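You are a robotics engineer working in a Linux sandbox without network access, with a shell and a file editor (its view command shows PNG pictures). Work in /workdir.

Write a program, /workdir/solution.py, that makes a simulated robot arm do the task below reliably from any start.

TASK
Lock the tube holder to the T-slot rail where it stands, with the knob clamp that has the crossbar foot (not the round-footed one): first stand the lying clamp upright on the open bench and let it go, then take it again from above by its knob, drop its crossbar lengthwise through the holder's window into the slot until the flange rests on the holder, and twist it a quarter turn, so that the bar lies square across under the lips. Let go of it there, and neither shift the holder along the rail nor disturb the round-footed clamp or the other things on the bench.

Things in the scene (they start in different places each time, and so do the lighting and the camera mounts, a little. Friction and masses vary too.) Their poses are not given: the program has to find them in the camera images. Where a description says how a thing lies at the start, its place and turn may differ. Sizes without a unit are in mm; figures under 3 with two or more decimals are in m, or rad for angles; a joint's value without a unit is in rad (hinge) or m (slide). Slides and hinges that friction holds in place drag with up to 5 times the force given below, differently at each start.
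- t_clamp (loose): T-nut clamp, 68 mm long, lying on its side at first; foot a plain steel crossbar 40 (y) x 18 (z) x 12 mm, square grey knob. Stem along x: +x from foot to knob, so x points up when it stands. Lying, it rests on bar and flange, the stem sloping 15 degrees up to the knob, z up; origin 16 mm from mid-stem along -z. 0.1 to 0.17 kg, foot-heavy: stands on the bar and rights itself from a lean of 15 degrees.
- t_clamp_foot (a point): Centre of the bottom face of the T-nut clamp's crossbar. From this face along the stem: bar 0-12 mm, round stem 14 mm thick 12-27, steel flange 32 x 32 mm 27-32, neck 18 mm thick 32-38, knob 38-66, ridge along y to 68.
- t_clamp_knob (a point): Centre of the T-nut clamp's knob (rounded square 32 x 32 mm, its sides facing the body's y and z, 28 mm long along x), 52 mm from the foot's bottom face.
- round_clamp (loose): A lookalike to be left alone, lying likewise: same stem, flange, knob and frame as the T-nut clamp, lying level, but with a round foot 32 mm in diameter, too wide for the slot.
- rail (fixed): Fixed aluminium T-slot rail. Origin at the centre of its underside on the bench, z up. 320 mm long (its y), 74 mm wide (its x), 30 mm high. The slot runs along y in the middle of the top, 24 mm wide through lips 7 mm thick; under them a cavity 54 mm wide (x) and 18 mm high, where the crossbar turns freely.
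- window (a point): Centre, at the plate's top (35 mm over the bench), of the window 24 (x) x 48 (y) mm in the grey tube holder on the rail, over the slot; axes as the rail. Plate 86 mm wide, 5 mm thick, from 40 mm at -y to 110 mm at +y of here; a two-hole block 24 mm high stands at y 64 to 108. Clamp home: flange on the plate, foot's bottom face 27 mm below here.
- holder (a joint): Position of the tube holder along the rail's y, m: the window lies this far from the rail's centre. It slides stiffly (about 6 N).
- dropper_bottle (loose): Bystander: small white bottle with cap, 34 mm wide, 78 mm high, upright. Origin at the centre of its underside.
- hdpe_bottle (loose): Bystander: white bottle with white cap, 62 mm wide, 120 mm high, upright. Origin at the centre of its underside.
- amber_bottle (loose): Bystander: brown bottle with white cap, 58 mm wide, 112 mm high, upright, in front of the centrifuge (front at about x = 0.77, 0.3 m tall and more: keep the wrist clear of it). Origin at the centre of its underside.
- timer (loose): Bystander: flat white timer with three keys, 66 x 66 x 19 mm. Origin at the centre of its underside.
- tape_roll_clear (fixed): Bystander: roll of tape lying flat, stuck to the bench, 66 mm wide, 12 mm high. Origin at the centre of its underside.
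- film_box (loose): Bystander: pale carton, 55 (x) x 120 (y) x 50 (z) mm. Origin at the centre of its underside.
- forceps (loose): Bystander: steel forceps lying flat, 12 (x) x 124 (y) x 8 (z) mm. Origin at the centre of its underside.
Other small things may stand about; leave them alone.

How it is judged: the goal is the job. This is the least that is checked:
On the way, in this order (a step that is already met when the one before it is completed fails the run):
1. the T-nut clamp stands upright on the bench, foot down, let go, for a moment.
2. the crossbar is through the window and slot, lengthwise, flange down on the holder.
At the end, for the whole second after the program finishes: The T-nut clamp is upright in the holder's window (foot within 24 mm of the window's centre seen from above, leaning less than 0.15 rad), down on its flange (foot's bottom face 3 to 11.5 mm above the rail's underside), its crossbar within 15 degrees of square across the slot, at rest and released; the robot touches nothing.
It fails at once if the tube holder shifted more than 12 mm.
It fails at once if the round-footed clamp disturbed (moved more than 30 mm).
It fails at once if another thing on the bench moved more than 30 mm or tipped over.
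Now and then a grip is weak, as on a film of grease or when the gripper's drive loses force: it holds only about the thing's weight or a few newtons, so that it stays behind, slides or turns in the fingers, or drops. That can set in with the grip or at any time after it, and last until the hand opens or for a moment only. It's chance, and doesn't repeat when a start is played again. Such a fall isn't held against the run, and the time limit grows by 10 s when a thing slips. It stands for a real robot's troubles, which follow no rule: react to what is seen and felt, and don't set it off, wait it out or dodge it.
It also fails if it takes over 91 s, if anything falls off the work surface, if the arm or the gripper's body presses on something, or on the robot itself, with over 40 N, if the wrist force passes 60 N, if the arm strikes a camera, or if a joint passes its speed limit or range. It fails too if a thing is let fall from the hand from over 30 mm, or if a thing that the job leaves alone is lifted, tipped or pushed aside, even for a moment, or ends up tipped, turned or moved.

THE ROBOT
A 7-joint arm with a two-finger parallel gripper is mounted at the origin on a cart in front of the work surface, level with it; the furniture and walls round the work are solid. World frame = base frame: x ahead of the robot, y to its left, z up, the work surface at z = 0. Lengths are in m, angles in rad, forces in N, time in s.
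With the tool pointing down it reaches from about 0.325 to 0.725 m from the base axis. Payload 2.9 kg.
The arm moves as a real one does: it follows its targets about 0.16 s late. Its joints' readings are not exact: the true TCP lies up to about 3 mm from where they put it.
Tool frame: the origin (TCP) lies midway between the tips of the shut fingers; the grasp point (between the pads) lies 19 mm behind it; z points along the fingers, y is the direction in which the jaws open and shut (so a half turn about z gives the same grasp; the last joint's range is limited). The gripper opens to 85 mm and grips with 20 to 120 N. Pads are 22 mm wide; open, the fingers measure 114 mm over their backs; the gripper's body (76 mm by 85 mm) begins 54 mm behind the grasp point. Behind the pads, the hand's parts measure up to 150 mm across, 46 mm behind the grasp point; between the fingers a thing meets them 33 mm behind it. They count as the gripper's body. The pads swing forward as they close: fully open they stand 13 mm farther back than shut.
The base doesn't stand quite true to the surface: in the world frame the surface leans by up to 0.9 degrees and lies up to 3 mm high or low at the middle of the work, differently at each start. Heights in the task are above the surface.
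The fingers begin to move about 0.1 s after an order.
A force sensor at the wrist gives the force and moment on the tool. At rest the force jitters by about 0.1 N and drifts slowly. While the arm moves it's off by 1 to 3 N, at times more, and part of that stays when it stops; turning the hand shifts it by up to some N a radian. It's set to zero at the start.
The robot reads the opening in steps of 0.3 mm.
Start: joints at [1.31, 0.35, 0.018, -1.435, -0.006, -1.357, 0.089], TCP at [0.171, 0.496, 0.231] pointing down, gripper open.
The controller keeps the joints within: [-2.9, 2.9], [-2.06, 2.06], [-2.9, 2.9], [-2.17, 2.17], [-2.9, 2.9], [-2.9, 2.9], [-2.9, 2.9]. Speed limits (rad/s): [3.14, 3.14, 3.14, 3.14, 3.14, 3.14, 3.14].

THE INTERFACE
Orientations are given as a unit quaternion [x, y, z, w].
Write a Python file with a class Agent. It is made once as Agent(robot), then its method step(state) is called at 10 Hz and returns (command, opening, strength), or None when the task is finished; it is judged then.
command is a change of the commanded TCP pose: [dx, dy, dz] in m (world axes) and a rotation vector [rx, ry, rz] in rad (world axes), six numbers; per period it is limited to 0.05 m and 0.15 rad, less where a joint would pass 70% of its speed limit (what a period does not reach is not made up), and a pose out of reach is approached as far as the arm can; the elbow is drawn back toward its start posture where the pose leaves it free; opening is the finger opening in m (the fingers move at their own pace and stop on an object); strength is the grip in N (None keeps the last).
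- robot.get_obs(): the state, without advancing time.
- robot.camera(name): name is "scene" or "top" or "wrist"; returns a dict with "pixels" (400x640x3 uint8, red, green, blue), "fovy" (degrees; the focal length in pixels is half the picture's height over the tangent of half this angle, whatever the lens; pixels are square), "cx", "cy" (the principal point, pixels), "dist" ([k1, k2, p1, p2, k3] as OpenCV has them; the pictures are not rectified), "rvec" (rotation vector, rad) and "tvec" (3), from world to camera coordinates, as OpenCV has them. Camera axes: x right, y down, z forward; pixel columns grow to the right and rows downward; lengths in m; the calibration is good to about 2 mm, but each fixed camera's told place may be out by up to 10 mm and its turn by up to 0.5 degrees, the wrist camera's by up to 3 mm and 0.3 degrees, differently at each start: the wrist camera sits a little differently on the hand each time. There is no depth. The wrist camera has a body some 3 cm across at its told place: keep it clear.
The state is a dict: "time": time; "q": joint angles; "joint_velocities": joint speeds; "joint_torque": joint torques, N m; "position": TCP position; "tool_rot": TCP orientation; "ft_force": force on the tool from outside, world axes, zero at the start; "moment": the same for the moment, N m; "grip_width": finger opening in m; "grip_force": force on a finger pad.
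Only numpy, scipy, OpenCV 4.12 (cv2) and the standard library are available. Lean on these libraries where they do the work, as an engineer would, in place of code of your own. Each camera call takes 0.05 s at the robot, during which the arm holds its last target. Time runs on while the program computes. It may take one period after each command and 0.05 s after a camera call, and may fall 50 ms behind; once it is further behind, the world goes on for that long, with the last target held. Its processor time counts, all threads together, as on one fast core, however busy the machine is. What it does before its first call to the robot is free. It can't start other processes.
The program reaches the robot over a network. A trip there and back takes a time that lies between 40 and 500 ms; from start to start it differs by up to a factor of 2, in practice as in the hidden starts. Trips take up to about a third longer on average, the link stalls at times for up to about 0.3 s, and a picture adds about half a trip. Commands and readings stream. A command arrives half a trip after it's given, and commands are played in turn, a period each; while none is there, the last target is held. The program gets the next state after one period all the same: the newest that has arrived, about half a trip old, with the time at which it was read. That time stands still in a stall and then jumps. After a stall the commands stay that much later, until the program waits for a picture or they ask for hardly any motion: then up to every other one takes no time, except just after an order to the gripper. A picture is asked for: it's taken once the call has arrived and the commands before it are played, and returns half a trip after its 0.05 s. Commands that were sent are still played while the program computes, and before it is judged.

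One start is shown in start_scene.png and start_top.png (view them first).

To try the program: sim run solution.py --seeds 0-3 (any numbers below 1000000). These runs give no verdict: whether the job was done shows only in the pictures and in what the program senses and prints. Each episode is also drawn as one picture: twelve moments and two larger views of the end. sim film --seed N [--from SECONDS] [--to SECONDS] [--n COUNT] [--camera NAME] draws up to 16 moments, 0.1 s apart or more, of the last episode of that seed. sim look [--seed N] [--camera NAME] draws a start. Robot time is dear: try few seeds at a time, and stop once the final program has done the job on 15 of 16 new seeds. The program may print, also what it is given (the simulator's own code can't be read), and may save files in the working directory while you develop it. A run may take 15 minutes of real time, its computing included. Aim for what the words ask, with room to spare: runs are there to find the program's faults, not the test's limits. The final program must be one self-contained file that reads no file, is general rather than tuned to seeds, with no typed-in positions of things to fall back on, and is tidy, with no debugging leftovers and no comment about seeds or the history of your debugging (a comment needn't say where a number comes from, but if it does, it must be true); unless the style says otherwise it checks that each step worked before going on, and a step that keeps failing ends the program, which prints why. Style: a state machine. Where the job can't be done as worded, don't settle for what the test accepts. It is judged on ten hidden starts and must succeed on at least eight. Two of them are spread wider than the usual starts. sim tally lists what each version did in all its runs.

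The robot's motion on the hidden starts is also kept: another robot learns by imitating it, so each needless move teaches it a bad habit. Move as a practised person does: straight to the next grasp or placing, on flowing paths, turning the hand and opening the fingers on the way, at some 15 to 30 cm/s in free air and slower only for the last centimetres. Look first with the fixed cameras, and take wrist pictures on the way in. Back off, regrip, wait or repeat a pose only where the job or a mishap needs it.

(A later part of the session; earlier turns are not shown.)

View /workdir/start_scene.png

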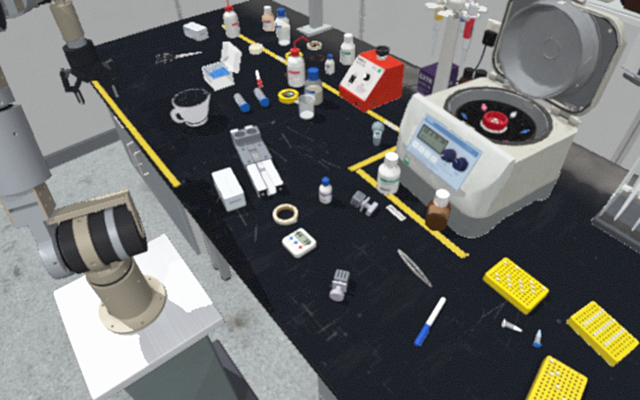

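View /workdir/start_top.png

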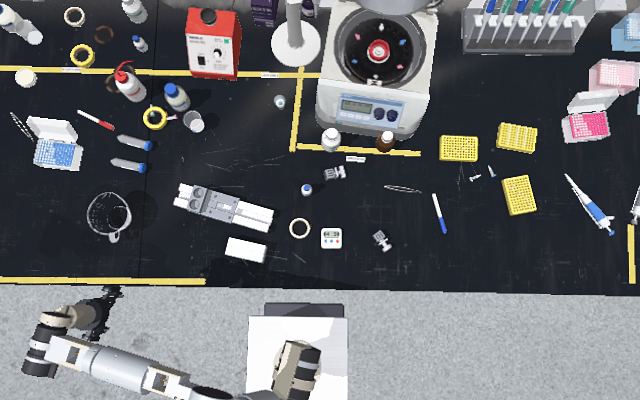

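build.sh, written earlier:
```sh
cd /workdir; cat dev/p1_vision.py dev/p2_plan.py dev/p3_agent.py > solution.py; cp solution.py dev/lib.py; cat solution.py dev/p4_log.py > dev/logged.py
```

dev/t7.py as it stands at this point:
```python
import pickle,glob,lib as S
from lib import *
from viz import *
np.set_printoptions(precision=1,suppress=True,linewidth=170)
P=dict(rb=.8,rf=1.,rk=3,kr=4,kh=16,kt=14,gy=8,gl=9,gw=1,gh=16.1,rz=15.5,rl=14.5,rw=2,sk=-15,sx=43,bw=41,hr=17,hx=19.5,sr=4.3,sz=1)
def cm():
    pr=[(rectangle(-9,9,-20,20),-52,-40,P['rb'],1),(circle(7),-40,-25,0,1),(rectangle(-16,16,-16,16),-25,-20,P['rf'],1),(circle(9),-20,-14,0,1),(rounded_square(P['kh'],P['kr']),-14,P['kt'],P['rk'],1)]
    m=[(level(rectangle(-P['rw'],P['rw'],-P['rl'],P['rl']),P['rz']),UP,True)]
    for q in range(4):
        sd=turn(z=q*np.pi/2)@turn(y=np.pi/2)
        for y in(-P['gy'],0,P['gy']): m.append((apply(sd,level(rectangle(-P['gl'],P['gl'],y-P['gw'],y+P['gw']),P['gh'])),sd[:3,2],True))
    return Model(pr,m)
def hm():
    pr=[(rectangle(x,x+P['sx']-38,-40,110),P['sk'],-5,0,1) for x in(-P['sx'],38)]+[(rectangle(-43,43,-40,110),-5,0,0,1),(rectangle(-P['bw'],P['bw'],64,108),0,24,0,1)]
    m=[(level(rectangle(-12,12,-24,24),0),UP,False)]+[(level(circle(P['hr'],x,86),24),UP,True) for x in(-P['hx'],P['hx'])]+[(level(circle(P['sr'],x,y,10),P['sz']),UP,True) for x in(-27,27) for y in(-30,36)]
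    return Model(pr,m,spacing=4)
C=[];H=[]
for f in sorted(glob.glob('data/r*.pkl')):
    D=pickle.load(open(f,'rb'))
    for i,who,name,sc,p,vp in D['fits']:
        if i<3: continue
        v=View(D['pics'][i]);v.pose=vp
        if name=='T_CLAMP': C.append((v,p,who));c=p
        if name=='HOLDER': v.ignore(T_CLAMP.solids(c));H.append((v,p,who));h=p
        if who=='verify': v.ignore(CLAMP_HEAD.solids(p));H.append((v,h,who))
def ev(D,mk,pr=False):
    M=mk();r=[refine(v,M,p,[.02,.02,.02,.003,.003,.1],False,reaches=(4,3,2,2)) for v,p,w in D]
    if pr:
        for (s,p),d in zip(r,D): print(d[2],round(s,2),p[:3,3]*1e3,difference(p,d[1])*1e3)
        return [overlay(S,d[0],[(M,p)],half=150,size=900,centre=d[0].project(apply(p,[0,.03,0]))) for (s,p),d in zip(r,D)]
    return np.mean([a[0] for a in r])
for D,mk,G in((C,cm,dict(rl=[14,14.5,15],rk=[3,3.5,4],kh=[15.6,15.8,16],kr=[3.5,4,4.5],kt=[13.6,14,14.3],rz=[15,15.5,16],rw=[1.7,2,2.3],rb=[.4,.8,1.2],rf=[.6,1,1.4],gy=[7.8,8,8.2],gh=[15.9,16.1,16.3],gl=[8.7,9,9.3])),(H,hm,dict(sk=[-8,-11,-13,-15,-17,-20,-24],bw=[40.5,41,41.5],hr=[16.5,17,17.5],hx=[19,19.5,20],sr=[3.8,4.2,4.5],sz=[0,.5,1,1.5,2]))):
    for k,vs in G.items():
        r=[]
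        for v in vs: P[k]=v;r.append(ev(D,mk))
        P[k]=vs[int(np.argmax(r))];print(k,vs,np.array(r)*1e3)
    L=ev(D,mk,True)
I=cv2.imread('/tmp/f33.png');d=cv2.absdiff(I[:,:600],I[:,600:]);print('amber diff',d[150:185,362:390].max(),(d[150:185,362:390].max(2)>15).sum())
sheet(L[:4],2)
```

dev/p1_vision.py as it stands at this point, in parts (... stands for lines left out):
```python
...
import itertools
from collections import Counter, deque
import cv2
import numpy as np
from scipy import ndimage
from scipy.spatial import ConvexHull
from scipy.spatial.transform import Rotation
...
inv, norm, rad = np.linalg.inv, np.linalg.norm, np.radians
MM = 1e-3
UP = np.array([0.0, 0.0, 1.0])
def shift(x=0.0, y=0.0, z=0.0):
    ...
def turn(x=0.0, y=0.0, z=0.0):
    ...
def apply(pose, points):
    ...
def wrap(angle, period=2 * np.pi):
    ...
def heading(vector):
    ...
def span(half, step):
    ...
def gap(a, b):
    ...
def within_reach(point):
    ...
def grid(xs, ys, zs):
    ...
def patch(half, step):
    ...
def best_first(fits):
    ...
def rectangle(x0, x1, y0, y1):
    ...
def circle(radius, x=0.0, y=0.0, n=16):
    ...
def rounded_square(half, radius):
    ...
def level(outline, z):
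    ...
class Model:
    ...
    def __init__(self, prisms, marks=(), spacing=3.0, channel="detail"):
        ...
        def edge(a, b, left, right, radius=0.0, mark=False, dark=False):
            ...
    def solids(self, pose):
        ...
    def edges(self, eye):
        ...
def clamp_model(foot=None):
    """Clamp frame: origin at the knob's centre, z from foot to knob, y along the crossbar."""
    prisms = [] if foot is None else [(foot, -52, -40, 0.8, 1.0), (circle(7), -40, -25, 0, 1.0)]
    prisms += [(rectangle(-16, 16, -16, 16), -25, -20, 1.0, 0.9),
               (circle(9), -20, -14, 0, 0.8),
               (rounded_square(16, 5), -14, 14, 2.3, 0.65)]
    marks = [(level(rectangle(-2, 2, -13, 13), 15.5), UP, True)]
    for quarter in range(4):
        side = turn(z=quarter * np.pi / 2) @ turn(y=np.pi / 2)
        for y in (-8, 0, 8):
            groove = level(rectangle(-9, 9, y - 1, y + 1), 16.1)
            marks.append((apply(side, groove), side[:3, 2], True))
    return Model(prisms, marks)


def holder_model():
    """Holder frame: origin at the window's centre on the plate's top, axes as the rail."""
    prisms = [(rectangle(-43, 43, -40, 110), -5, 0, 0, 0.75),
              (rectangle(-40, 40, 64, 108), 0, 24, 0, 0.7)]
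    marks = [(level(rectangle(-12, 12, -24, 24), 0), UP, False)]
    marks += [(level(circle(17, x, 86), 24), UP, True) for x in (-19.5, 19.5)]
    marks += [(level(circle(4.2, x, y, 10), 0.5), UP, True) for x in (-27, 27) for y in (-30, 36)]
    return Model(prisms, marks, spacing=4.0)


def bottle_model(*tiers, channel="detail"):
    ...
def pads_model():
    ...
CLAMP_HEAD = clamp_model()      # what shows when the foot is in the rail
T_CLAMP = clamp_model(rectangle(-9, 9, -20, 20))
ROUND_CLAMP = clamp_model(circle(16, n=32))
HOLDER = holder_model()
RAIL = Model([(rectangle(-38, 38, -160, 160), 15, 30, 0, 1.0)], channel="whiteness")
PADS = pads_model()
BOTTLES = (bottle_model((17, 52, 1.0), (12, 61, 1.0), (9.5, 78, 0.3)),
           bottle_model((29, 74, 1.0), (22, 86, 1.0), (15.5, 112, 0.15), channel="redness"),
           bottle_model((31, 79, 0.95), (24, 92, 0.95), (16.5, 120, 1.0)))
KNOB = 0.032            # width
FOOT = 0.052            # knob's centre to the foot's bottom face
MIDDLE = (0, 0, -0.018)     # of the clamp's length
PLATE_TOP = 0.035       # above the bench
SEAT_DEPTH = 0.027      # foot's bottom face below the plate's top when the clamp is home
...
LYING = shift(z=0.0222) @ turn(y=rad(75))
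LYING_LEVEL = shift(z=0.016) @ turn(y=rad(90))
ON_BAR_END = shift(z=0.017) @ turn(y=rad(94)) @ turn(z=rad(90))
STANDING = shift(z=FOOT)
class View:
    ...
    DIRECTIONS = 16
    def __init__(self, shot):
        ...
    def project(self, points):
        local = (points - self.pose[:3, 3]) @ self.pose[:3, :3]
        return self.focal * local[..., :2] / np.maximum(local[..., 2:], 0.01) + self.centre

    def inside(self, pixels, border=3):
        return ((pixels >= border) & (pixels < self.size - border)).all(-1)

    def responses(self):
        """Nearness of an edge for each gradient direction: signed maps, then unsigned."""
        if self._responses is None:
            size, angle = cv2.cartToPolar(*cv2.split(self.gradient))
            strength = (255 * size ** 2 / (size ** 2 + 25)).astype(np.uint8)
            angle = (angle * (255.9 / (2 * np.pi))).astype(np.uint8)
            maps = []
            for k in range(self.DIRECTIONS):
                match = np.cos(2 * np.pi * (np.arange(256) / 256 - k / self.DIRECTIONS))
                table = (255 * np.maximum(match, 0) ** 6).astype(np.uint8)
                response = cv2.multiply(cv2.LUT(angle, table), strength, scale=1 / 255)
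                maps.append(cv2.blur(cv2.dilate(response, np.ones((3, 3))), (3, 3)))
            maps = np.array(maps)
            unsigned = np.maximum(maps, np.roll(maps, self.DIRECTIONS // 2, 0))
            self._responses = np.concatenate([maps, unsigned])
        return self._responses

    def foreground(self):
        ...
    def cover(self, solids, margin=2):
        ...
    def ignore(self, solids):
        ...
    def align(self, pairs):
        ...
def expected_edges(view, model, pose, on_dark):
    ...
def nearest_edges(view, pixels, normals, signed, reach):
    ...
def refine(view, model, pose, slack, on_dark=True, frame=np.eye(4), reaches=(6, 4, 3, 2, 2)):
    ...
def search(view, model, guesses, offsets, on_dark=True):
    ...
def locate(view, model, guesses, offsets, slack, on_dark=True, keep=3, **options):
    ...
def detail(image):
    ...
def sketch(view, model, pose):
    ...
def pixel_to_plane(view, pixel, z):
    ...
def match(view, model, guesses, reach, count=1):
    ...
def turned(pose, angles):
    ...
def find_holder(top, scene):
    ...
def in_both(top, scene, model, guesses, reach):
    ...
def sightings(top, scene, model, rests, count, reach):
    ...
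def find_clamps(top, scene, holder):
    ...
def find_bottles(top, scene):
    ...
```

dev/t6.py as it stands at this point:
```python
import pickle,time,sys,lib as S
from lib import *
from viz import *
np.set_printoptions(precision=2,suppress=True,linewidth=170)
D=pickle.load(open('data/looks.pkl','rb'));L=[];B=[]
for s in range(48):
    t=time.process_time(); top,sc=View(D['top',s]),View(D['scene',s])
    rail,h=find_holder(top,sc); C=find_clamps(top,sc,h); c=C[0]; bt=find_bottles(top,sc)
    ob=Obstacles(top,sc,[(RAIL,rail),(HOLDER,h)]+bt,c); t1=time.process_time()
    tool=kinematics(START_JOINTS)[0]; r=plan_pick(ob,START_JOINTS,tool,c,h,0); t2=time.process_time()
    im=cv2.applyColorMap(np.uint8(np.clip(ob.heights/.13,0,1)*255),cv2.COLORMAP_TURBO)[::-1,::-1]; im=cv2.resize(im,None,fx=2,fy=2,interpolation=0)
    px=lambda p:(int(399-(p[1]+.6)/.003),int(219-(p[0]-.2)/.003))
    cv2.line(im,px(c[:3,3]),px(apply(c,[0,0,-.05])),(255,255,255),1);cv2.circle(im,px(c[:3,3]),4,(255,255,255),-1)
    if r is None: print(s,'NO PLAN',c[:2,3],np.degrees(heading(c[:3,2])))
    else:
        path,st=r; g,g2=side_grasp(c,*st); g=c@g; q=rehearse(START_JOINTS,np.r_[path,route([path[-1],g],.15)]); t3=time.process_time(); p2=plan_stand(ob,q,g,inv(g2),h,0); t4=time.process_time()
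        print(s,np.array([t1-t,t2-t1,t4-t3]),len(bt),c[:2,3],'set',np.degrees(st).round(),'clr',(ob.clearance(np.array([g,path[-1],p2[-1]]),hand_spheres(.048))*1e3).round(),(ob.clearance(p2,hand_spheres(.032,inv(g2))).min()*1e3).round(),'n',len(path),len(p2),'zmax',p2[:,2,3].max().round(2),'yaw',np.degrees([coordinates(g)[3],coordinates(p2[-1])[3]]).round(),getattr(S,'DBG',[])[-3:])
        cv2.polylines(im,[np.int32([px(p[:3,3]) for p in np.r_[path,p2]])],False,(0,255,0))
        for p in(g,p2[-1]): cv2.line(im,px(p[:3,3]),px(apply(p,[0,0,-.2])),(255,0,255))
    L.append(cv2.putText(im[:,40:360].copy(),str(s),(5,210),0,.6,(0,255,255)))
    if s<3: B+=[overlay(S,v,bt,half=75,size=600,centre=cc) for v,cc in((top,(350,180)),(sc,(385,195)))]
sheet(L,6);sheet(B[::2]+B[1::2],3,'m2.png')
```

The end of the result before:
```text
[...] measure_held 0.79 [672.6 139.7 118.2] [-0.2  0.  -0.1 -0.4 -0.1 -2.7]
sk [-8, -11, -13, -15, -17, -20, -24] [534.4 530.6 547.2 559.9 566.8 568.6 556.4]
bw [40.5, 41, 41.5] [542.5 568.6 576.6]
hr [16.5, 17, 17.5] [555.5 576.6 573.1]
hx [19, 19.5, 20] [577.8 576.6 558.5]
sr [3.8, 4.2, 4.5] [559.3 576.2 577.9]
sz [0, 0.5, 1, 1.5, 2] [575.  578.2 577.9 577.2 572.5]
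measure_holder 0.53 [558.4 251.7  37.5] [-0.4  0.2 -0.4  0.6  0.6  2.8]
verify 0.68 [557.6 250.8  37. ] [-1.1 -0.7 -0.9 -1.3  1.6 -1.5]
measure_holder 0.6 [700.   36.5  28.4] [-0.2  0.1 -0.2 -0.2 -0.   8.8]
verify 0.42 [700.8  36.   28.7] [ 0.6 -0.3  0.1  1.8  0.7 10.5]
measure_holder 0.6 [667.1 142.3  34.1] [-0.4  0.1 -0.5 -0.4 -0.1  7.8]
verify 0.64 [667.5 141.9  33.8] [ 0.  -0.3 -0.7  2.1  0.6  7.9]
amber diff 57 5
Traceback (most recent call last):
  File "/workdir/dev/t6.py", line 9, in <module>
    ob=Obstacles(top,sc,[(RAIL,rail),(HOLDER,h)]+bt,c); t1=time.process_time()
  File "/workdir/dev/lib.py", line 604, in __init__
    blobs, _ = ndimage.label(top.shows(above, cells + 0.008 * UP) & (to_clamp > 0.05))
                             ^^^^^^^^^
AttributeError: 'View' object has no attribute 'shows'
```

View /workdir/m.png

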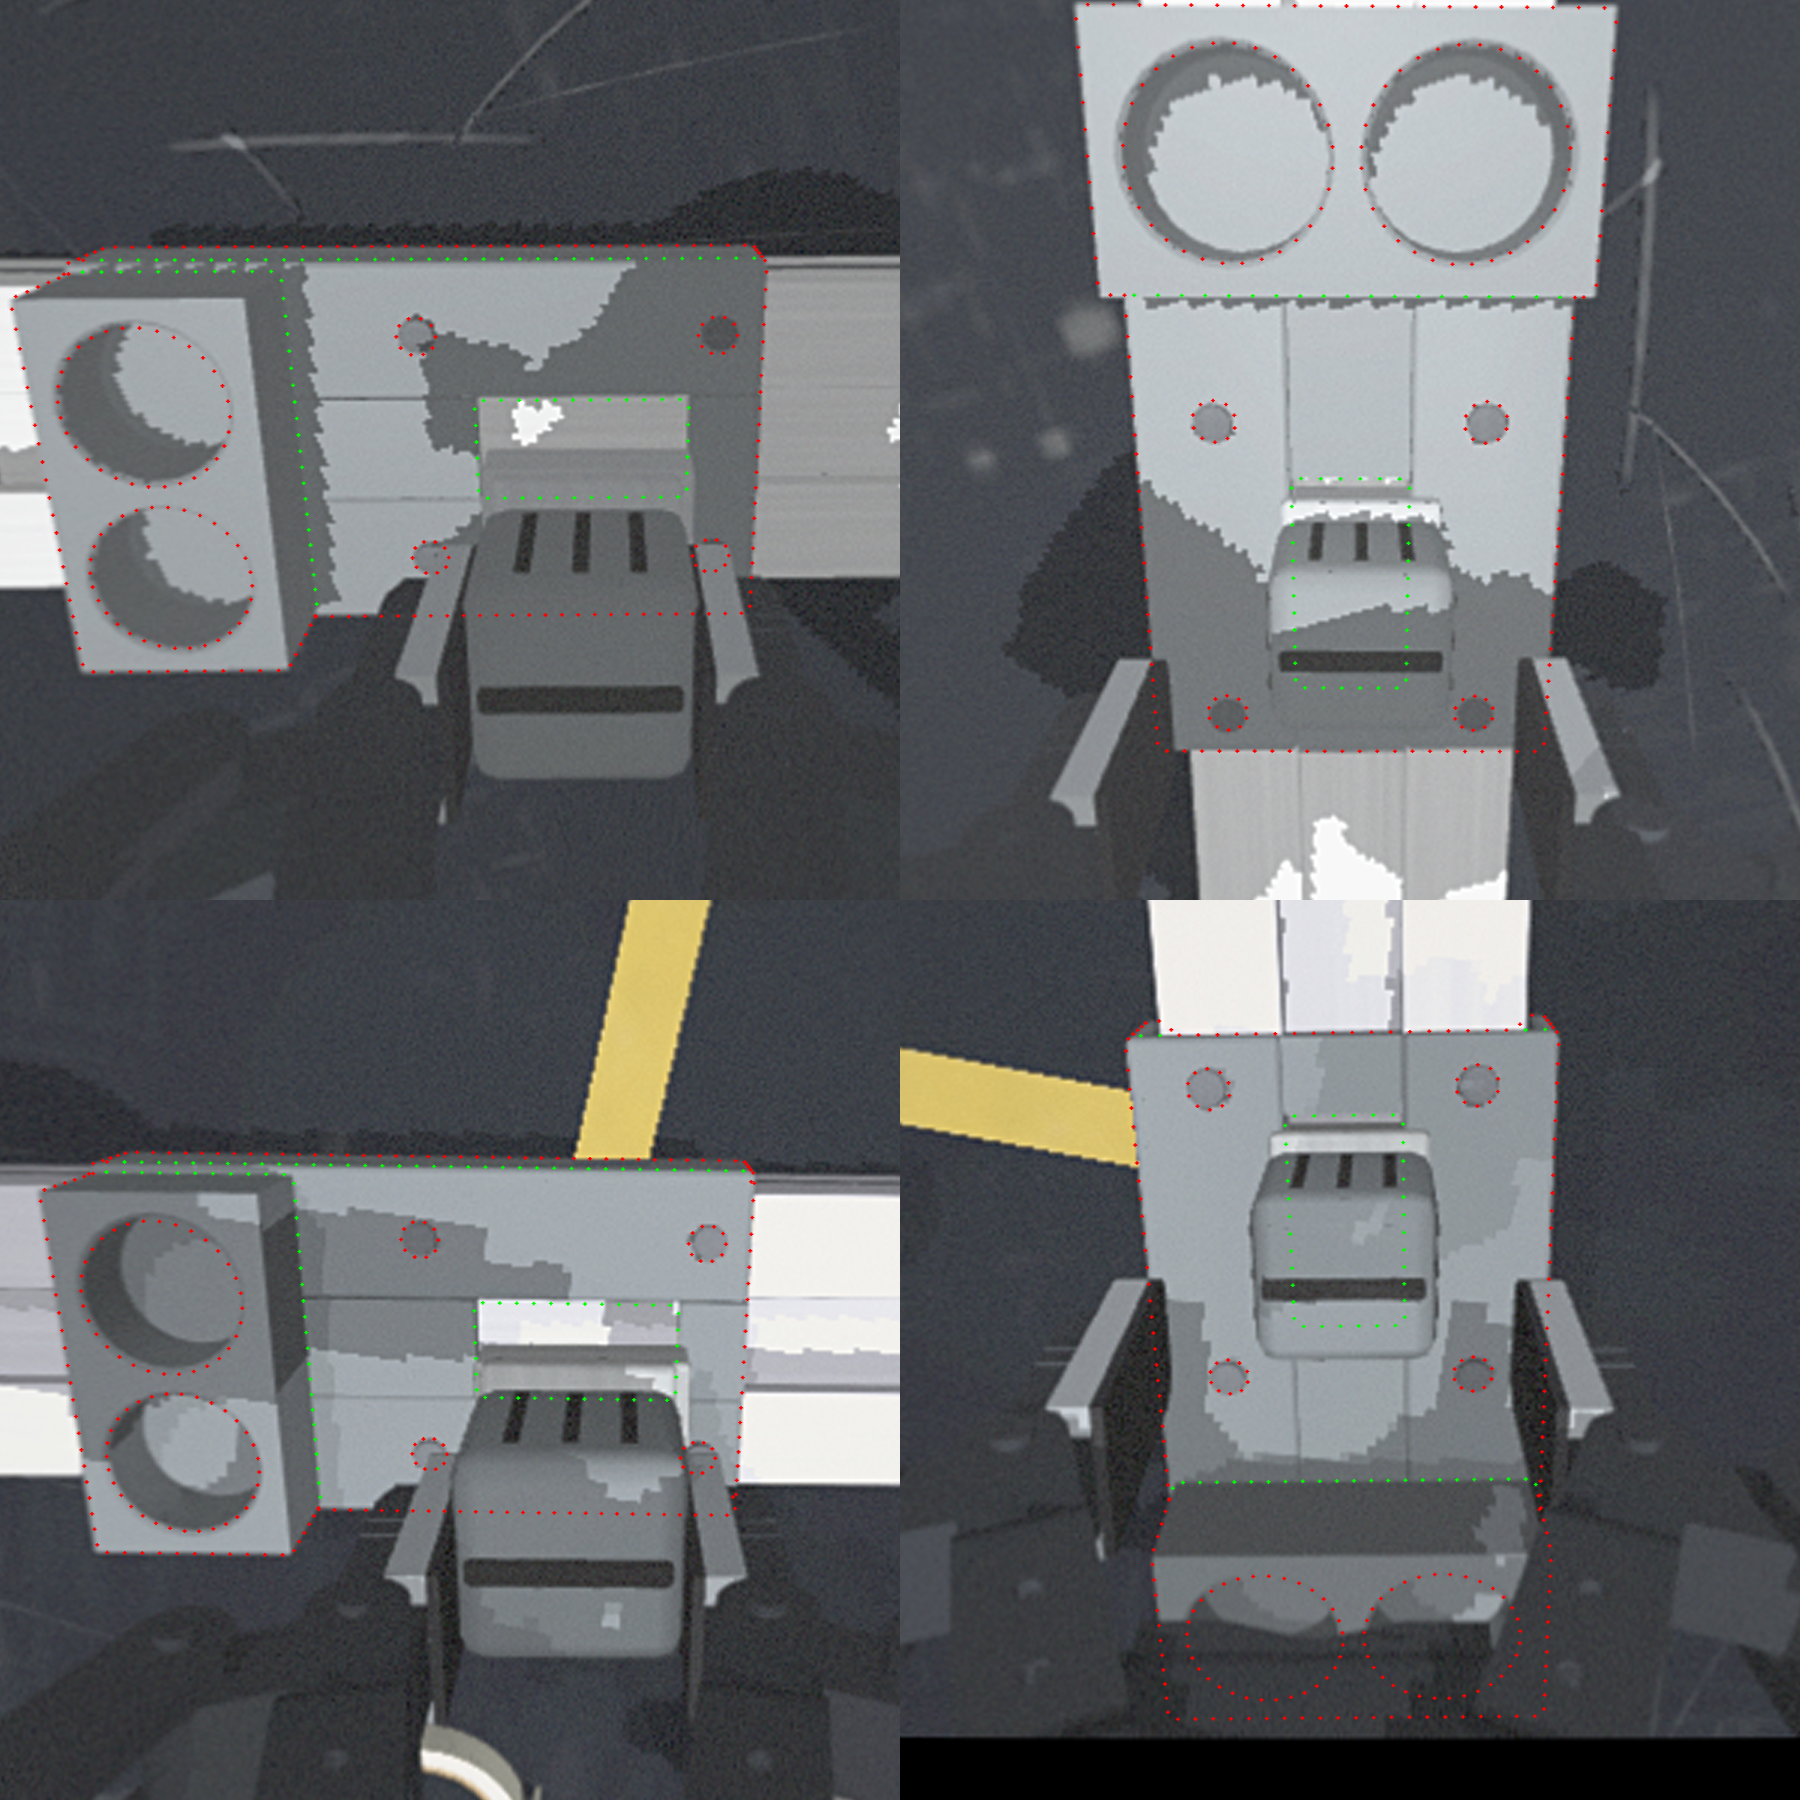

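```bash
cd /workdir; python3 - <<'E'
import sys;sys.path.insert(0,'dev')
s=open('dev/t7.py').read();exec(s[:s.index("for D,mk,G")])
import itertools
R=[]
for v in itertools.product([41.5,42,42.5,43],[19.5,20,20.5,21],[17,17.5,18],[-17,-19,-21]):
    P['bw'],P['hx'],P['hr'],P['sk']=v;R.append((round(ev(H,hm),3),v))
R.sort(reverse=True);print(R[:6]);P['bw'],P['hx'],P['hr'],P['sk']=bw,hx,hr,sk=R[0][1];ev(H,hm,True)
def rep(a,b):
    global s
    assert a in s,a
    s=s.replace(a,b)
s=open('dev/p1_vision.py').read()
rep("-25, -20, 1.0, 0.9","-25, -20, 1.2, 0.9");rep("rounded_square(16, 5), -14, 14, 2.3","rounded_square(16, 4), -14, 14, 3.8");rep("-13, 13), 15.5","-14.5, 14.5), 15.5");rep("(-8, 0, 8)","(-8.1, 0, 8.1)");rep(", 16.1)",", 16)")
rep('''    prisms = [(rectangle(-43, 43, -40, 110), -5, 0, 0, 0.75),
              (rectangle(-40, 40, 64''',f'''    prisms = [(rectangle(x, x + 5, -40, 110), {sk}, -5, 0, 0.75) for x in (-43, 38)]
    prisms += [(rectangle(-43, 43, -40, 110), -5, 0, 0, 0.75),
               (rectangle(-{bw}, {bw}, 64''')
rep("circle(17, x, 86), 24), UP, True) for x in (-19.5, 19.5)",f"circle({hr}, x, 86), 24), UP, True) for x in (-{hx}, {hx})")
rep('''    def responses(self)''','''    def shows(self, mask, points):
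        pixels = np.clip(np.rint(self.project(points)), 0, self.size - 1).astype(int)
        return mask[pixels[..., 1], pixels[..., 0]] > 0

    def responses(self)''')
open('dev/p1_vision.py','w').write(s)
E
sh dev/build.sh; sed -i "s/getattr(S,'DBG',\[\])\[-3:\]/h[:2,3],round(np.degrees(heading(h[:3,0])))/" dev/t6.py; python3 dev/t6.py
```

View /workdir/m.png

```text
[(np.float64(0.577), (41.5, 19.5, 17, -19)), (np.float64(0.576), (41.5, 19.5, 17, -21)), (np.float64(0.574), (41.5, 19.5, 17, -17)), (np.float64(0.573), (41.5, 19.5, 17.5, -19)), (np.float64(0.573), (41.5, 19.5, 17.5, -21)), (np.float64(0.567), (41.5, 19.5, 17.5, -17))]
measure_holder 0.54 [558.6 251.7  37.5] [-0.2  0.2 -0.4  0.8  1.   3. ]
verify 0.68 [557.6 250.8  36.7] [-1.1 -0.8 -1.2 -2.1  2.  -1.2]
measure_holder 0.6 [700.   36.5  28.3] [-0.1  0.2 -0.4 -0.1  0.5  7.9]
verify 0.42 [700.8  36.   28.6] [ 0.6 -0.4 -0.1  1.7  0.7  9.9]
measure_holder 0.59 [667.3 142.4  34. ] [-0.2  0.2 -0.6 -0.6  0.9  7.8]
verify 0.64 [667.5 141.9  33.4] [-0.  -0.3 -1.1  1.8  0.4  7.3]
0 [0.45 0.12 0.08] 3 [ 0.52 -0.08] set [50.  0.  0.  0.] clr [28. 56. 56.] 36.0 n 29 19 zmax 0.07 yaw [116.  71.] [0.57 0.25] -17
1 [0.41 0.12 0.09] 3 [ 0.5 -0.2] set [50.  0.  0.  0.] clr [20. 50. 49.] 27.0 n 36 19 zmax 0.07 yaw [120.  90.] [0.51 0.21] 15
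2 [0.41 0.1  0.08] 3 [ 0.51 -0.25] set [ 50. 180.   0.   0.] clr [32. 50. 51.] 14.0 n 36 21 zmax 0.07 yaw [-16.  -1.] [0.67 0.14] 13
3 [0.4  0.11 0.08] 3 [ 0.57 -0.19] set [ 50. 180.   0.   0.] clr [29. 49. 46.] 32.0 n 33 18 zmax 0.07 yaw [80. 65.] [0.64 0.04] 3
4 [0.39 0.11 0.07] 3 [ 0.56 -0.11] set [ 50. 180.   0.   0.] clr [52. 74. 38.] 38.0 n 31 19 zmax 0.07 yaw [70. 40.] [0.62 0.25] -15
5 [0.38 0.11 0.07] 3 [ 0.56 -0.3 ] set [ 50. 180.   0.   0.] clr [42. 66. 40.] 13.0 n 42 19 zmax 0.07 yaw [-20. -35.] [0.55 0.18] -10
6 [0.38 0.11 0.07] 3 [ 0.51 -0.19] set [ 50. 180.   0.   0.] clr [45. 63. 48.] 35.0 n 34 19 zmax 0.07 yaw [94. 49.] [0.66 0.2 ] -5
7 [0.38 0.15 0.15] 3 [ 0.47 -0.19] set [55.  0.  0.  0.] clr [29. 44. 51.] 30.0 n 33 20 zmax 0.07 yaw [ 0. 30.] [0.64 0.06] -10
8 [0.4  0.11 0.09] 3 [ 0.55 -0.19] set [ 50. 180.   0.   0.] clr [44. 39. 47.] 35.0 n 34 27 zmax 0.1 yaw [130.  55.] [0.62 0.27] 10
9 [0.4 0.1 0.1] 3 [ 0.67 -0.09] set [70.  0.  0.  0.] clr [27. 44. 33.] 21.0 n 32 19 zmax 0.07 yaw [40. 70.] [0.55 0.23] -11
10 [0.41 0.11 0.08] 3 [ 0.5  -0.21] set [55.  0.  0.  0.] clr [27. 74. 49.] 28.0 n 35 19 zmax 0.07 yaw [76. 46.] [0.66 0.11] -13
11 [0.4  0.11 0.07] 3 [ 0.5 -0.3] set [ 60. 180.   0.   0.] clr [27. 51. 32.] 28.0 n 38 22 zmax 0.07 yaw [-10. -85.] [0.6  0.07] -16
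12 [0.39 0.11 0.08] 3 [ 0.53 -0.23] set [55.  0.  0.  0.] clr [26. 52. 43.] 26.0 n 37 19 zmax 0.07 yaw [20. 50.] [0.64 0.21] 7
13 [0.39 0.09 0.1 ] 3 [ 0.39 -0.2 ] set [70.  0.  0.  0.] clr [57. 73. 42.] 42.0 n 33 19 zmax 0.07 yaw [120.  90.] [0.71 0.11] 8
14 [0.38 0.11 0.06] 3 [ 0.53 -0.28] set [ 50. 180.   0.   0.] clr [ 58. 104.  34.] 34.0 n 36 19 zmax 0.07 yaw [ 14. -16.] [0.6  0.14] 12
15 [0.39 0.57 0.24] 3 [ 0.68 -0.16] set [ 75.   0. -12.   0.] clr [20. 51. 31.] 20.0 n 43 40 zmax 0.16 yaw [ -72. -177.] [0.55 0.12] -16
16 [0.42 0.11 0.09] 3 [ 0.6  -0.23] set [ 60. 180.   0.   0.] clr [30. 28. 33.] 33.0 n 36 20 zmax 0.07 yaw [140.  95.] [0.58 0.11] -5
17 [0.4  0.12 0.09] 3 [ 0.45 -0.22] set [50.  0.  0.  0.] clr [24. 50. 56.] 28.0 n 38 18 zmax 0.07 yaw [36. 51.] [ 0.63 -0.02] -5
18 [0.42 0.12 0.09] 3 [ 0.59 -0.13] set [50.  0.  0.  0.] clr [35. 56. 54.] 32.0 n 31 19 zmax 0.07 yaw [110.  65.] [0.55 0.06] -10
19 [0.43 0.16 0.18] 3 [ 0.54 -0.27] set [55.  0.  0.  0.] clr [27. 42. 55.] 29.0 n 39 21 zmax 0.07 yaw [-26. -86.] [0.6  0.08] -16
20 [0.41 0.11 0.07] 3 [ 0.41 -0.39] set [ 50. 180.   0.   0.] clr [39. 56. 38.] 38.0 n 43 19 zmax 0.07 yaw [100.  70.] [0.7  0.16] 1
21 [0.4  0.12 0.09] 3 [ 0.64 -0.22] set [ 50. 180.   0.   0.] clr [35. 58. 46.] 14.0 n 36 23 zmax 0.07 yaw [ 30. -45.] [0.52 0.06] -15
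22 [0.39 0.11 0.07] 3 [ 0.49 -0.2 ] set [50.  0.  0.  0.] clr [25. 33. 66.] 25.0 n 36 18 zmax 0.07 yaw [110.  80.] [0.63 0.11] 5
23 [0.4  0.23 0.22] 3 [ 0.37 -0.29] set [50.  0.  0.  0.] clr [ 58. 101.  65.] 59.0 n 43 21 zmax 0.07 yaw [-40. -85.] [0.6  0.29] -14
24 [0.41 0.11 0.09] 3 [ 0.56 -0.26] set [ 60. 180.   0.   0.] clr [25. 43. 38.] 27.0 n 37 18 zmax 0.07 yaw [60. 75.] [0.66 0.22] 0
25 [0.4  0.11 0.07] 3 [ 0.59 -0.22] set [50.  0.  0.  0.] clr [26. 52. 58.] 31.0 n 36 22 zmax 0.07 yaw [150.  75.] [0.64 0.16] -5
26 [0.42 0.16 0.14] 3 [ 0.51 -0.22] set [65.  0.  0.  0.] clr [24. 70. 55.] 26.0 n 34 22 zmax 0.07 yaw [10. 85.] [0.56 0.16] 7
27 [0.4  0.11 0.09] 3 [ 0.39 -0.35] set [ 55. 180.   0.   0.] clr [ 60. 117.  48.] 48.0 n 41 18 zmax 0.07 yaw [-20. -20.] [0.62 0.27] -6
28 [0.42 0.1  0.07] 3 [ 0.48 -0.11] set [ 60. 180.   0.   0.] clr [34. 57. 39.] 30.0 n 31 19 zmax 0.07 yaw [-10. -55.] [0.6 0.1] -17
29 [0.4  0.11 0.09] 3 [ 0.47 -0.18] set [ 50. 180.   0.   0.] clr [40. 57. 41.] 33.0 n 36 22 zmax 0.07 yaw [100.  25.] [0.64 0.07] -8
30 [0.4  0.25 0.21] 3 [ 0.6  -0.21] set [75.  0.  0.  0.] clr [24. 62. 30.] 26.0 n 38 32 zmax 0.14 yaw [ -40. -100.] [0.61 0.13] 3
31 [0.37 0.1  0.06] 3 [ 0.41 -0.31] set [50.  0.  0.  0.] clr [29. 50. 58.] 30.0 n 37 19 zmax 0.07 yaw [100.  70.] [0.67 0.21] -2
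32 [0.37 0.11 0.12] 3 [ 0.6  -0.02] set [50.  0.  0.  0.] clr [15. 53. 37.] 19.0 n 28 18 zmax 0.07 yaw [56. 56.] [0.67 0.24] -7
33 [0.37 0.13 0.29] 3 [ 0.67 -0.18] set [75.  0. 24. -6.] clr [ 9. 13. 29.] 13.0 n 48 26 zmax 0.1 yaw [-110.  -85.] [0.7  0.04] 7
34 [0.39 0.11 0.09] 3 [ 0.49 -0.16] set [ 60. 180.   0.   0.] clr [24. 32. 36.] 22.0 n 36 21 zmax 0.07 yaw [134.  74.] [0.52 0.18] 5
35 [0.39 0.11 0.07] 3 [ 0.4  -0.31] set [ 50. 180.   0.   0.] clr [ 58. 103.  41.] 41.0 n 37 18 zmax 0.07 yaw [90. 60.] [0.63 0.03] 15
36 [0.39 0.1  0.07] 3 [ 0.43 -0.25] set [65.  0.  0.  0.] clr [26. 52. 55.] 27.0 n 37 19 zmax 0.07 yaw [96. 66.] [0.69 0.11] -4
37 [0.4  0.11 0.09] 3 [ 0.66 -0.07] set [50.  0.  0.  0.] clr [48. 64. 49.] 26.0 n 33 23 zmax 0.07 yaw [150.  90.] [0.54 0.12] 7
38 [0.39 0.11 0.06] 3 [ 0.38 -0.37] set [ 50. 180.   0.   0.] clr [52. 75. 37.] 37.0 n 41 20 zmax 0.07 yaw [56. 11.] [0.64 0.12] 4
39 [0.39 0.12 0.07] 3 [ 0.51 -0.29] set [50.  0.  0.  0.] clr [24. 64. 66.] 15.0 n 38 20 zmax 0.07 yaw [130.  85.] [0.65 0.2 ] -7
40 [0.39 0.15 0.13] 3 [ 0.39 -0.41] set [50.  0.  0.  0.] clr [26. 44. 59.] 31.0 n 40 21 zmax 0.07 yaw [-10.  35.] [0.65 0.12] -15
41 [0.4  0.11 0.08] 3 [ 0.43 -0.27] set [50.  0.  0.  0.] clr [24. 68. 61.] 25.0 n 35 19 zmax 0.07 yaw [90. 60.] [0.59 0.17] 11
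42 [0.39 0.12 0.12] 3 [ 0.56 -0.22] set [55.  0.  0.  0.] clr [28. 59. 48.] 29.0 n 35 18 zmax 0.07 yaw [80. 65.] [0.66 0.22] -8
43 [0.41 0.12 0.07] 3 [ 0.42 -0.22] set [ 50. 180.   0.   0.] clr [29. 52. 47.] 34.0 n 37 18 zmax 0.07 yaw [44. 44.] [0.51 0.2 ] 11
44 [0.4  0.11 0.09] 3 [ 0.66 -0.2 ] set [55.  0.  0.  0.] clr [24. 47. 42.] 21.0 n 35 20 zmax 0.07 yaw [94. 49.] [0.59 0.15] 16
45 [0.39 0.1  0.07] 3 [ 0.59 -0.08] set [ 50. 180.  12.   0.] clr [17. 38. 48.] 22.0 n 34 20 zmax 0.07 yaw [122.  77.] [0.67 0.06] 10
46 [0.38 0.1  0.1 ] 3 [ 0.59 -0.22] set [75.  0.  0.  0.] clr [25. 39. 51.] 15.0 n 35 23 zmax 0.08 yaw [20. 50.] [0.56 0.06] 4
47 [0.38 0.13 0.1 ] 3 [ 0.54 -0.25] set [60.  0.  0.  0.] clr [27. 37. 61.] 18.0 n 37 19 zmax 0.07 yaw [86. 56.] [0.6  0.32] -14
```

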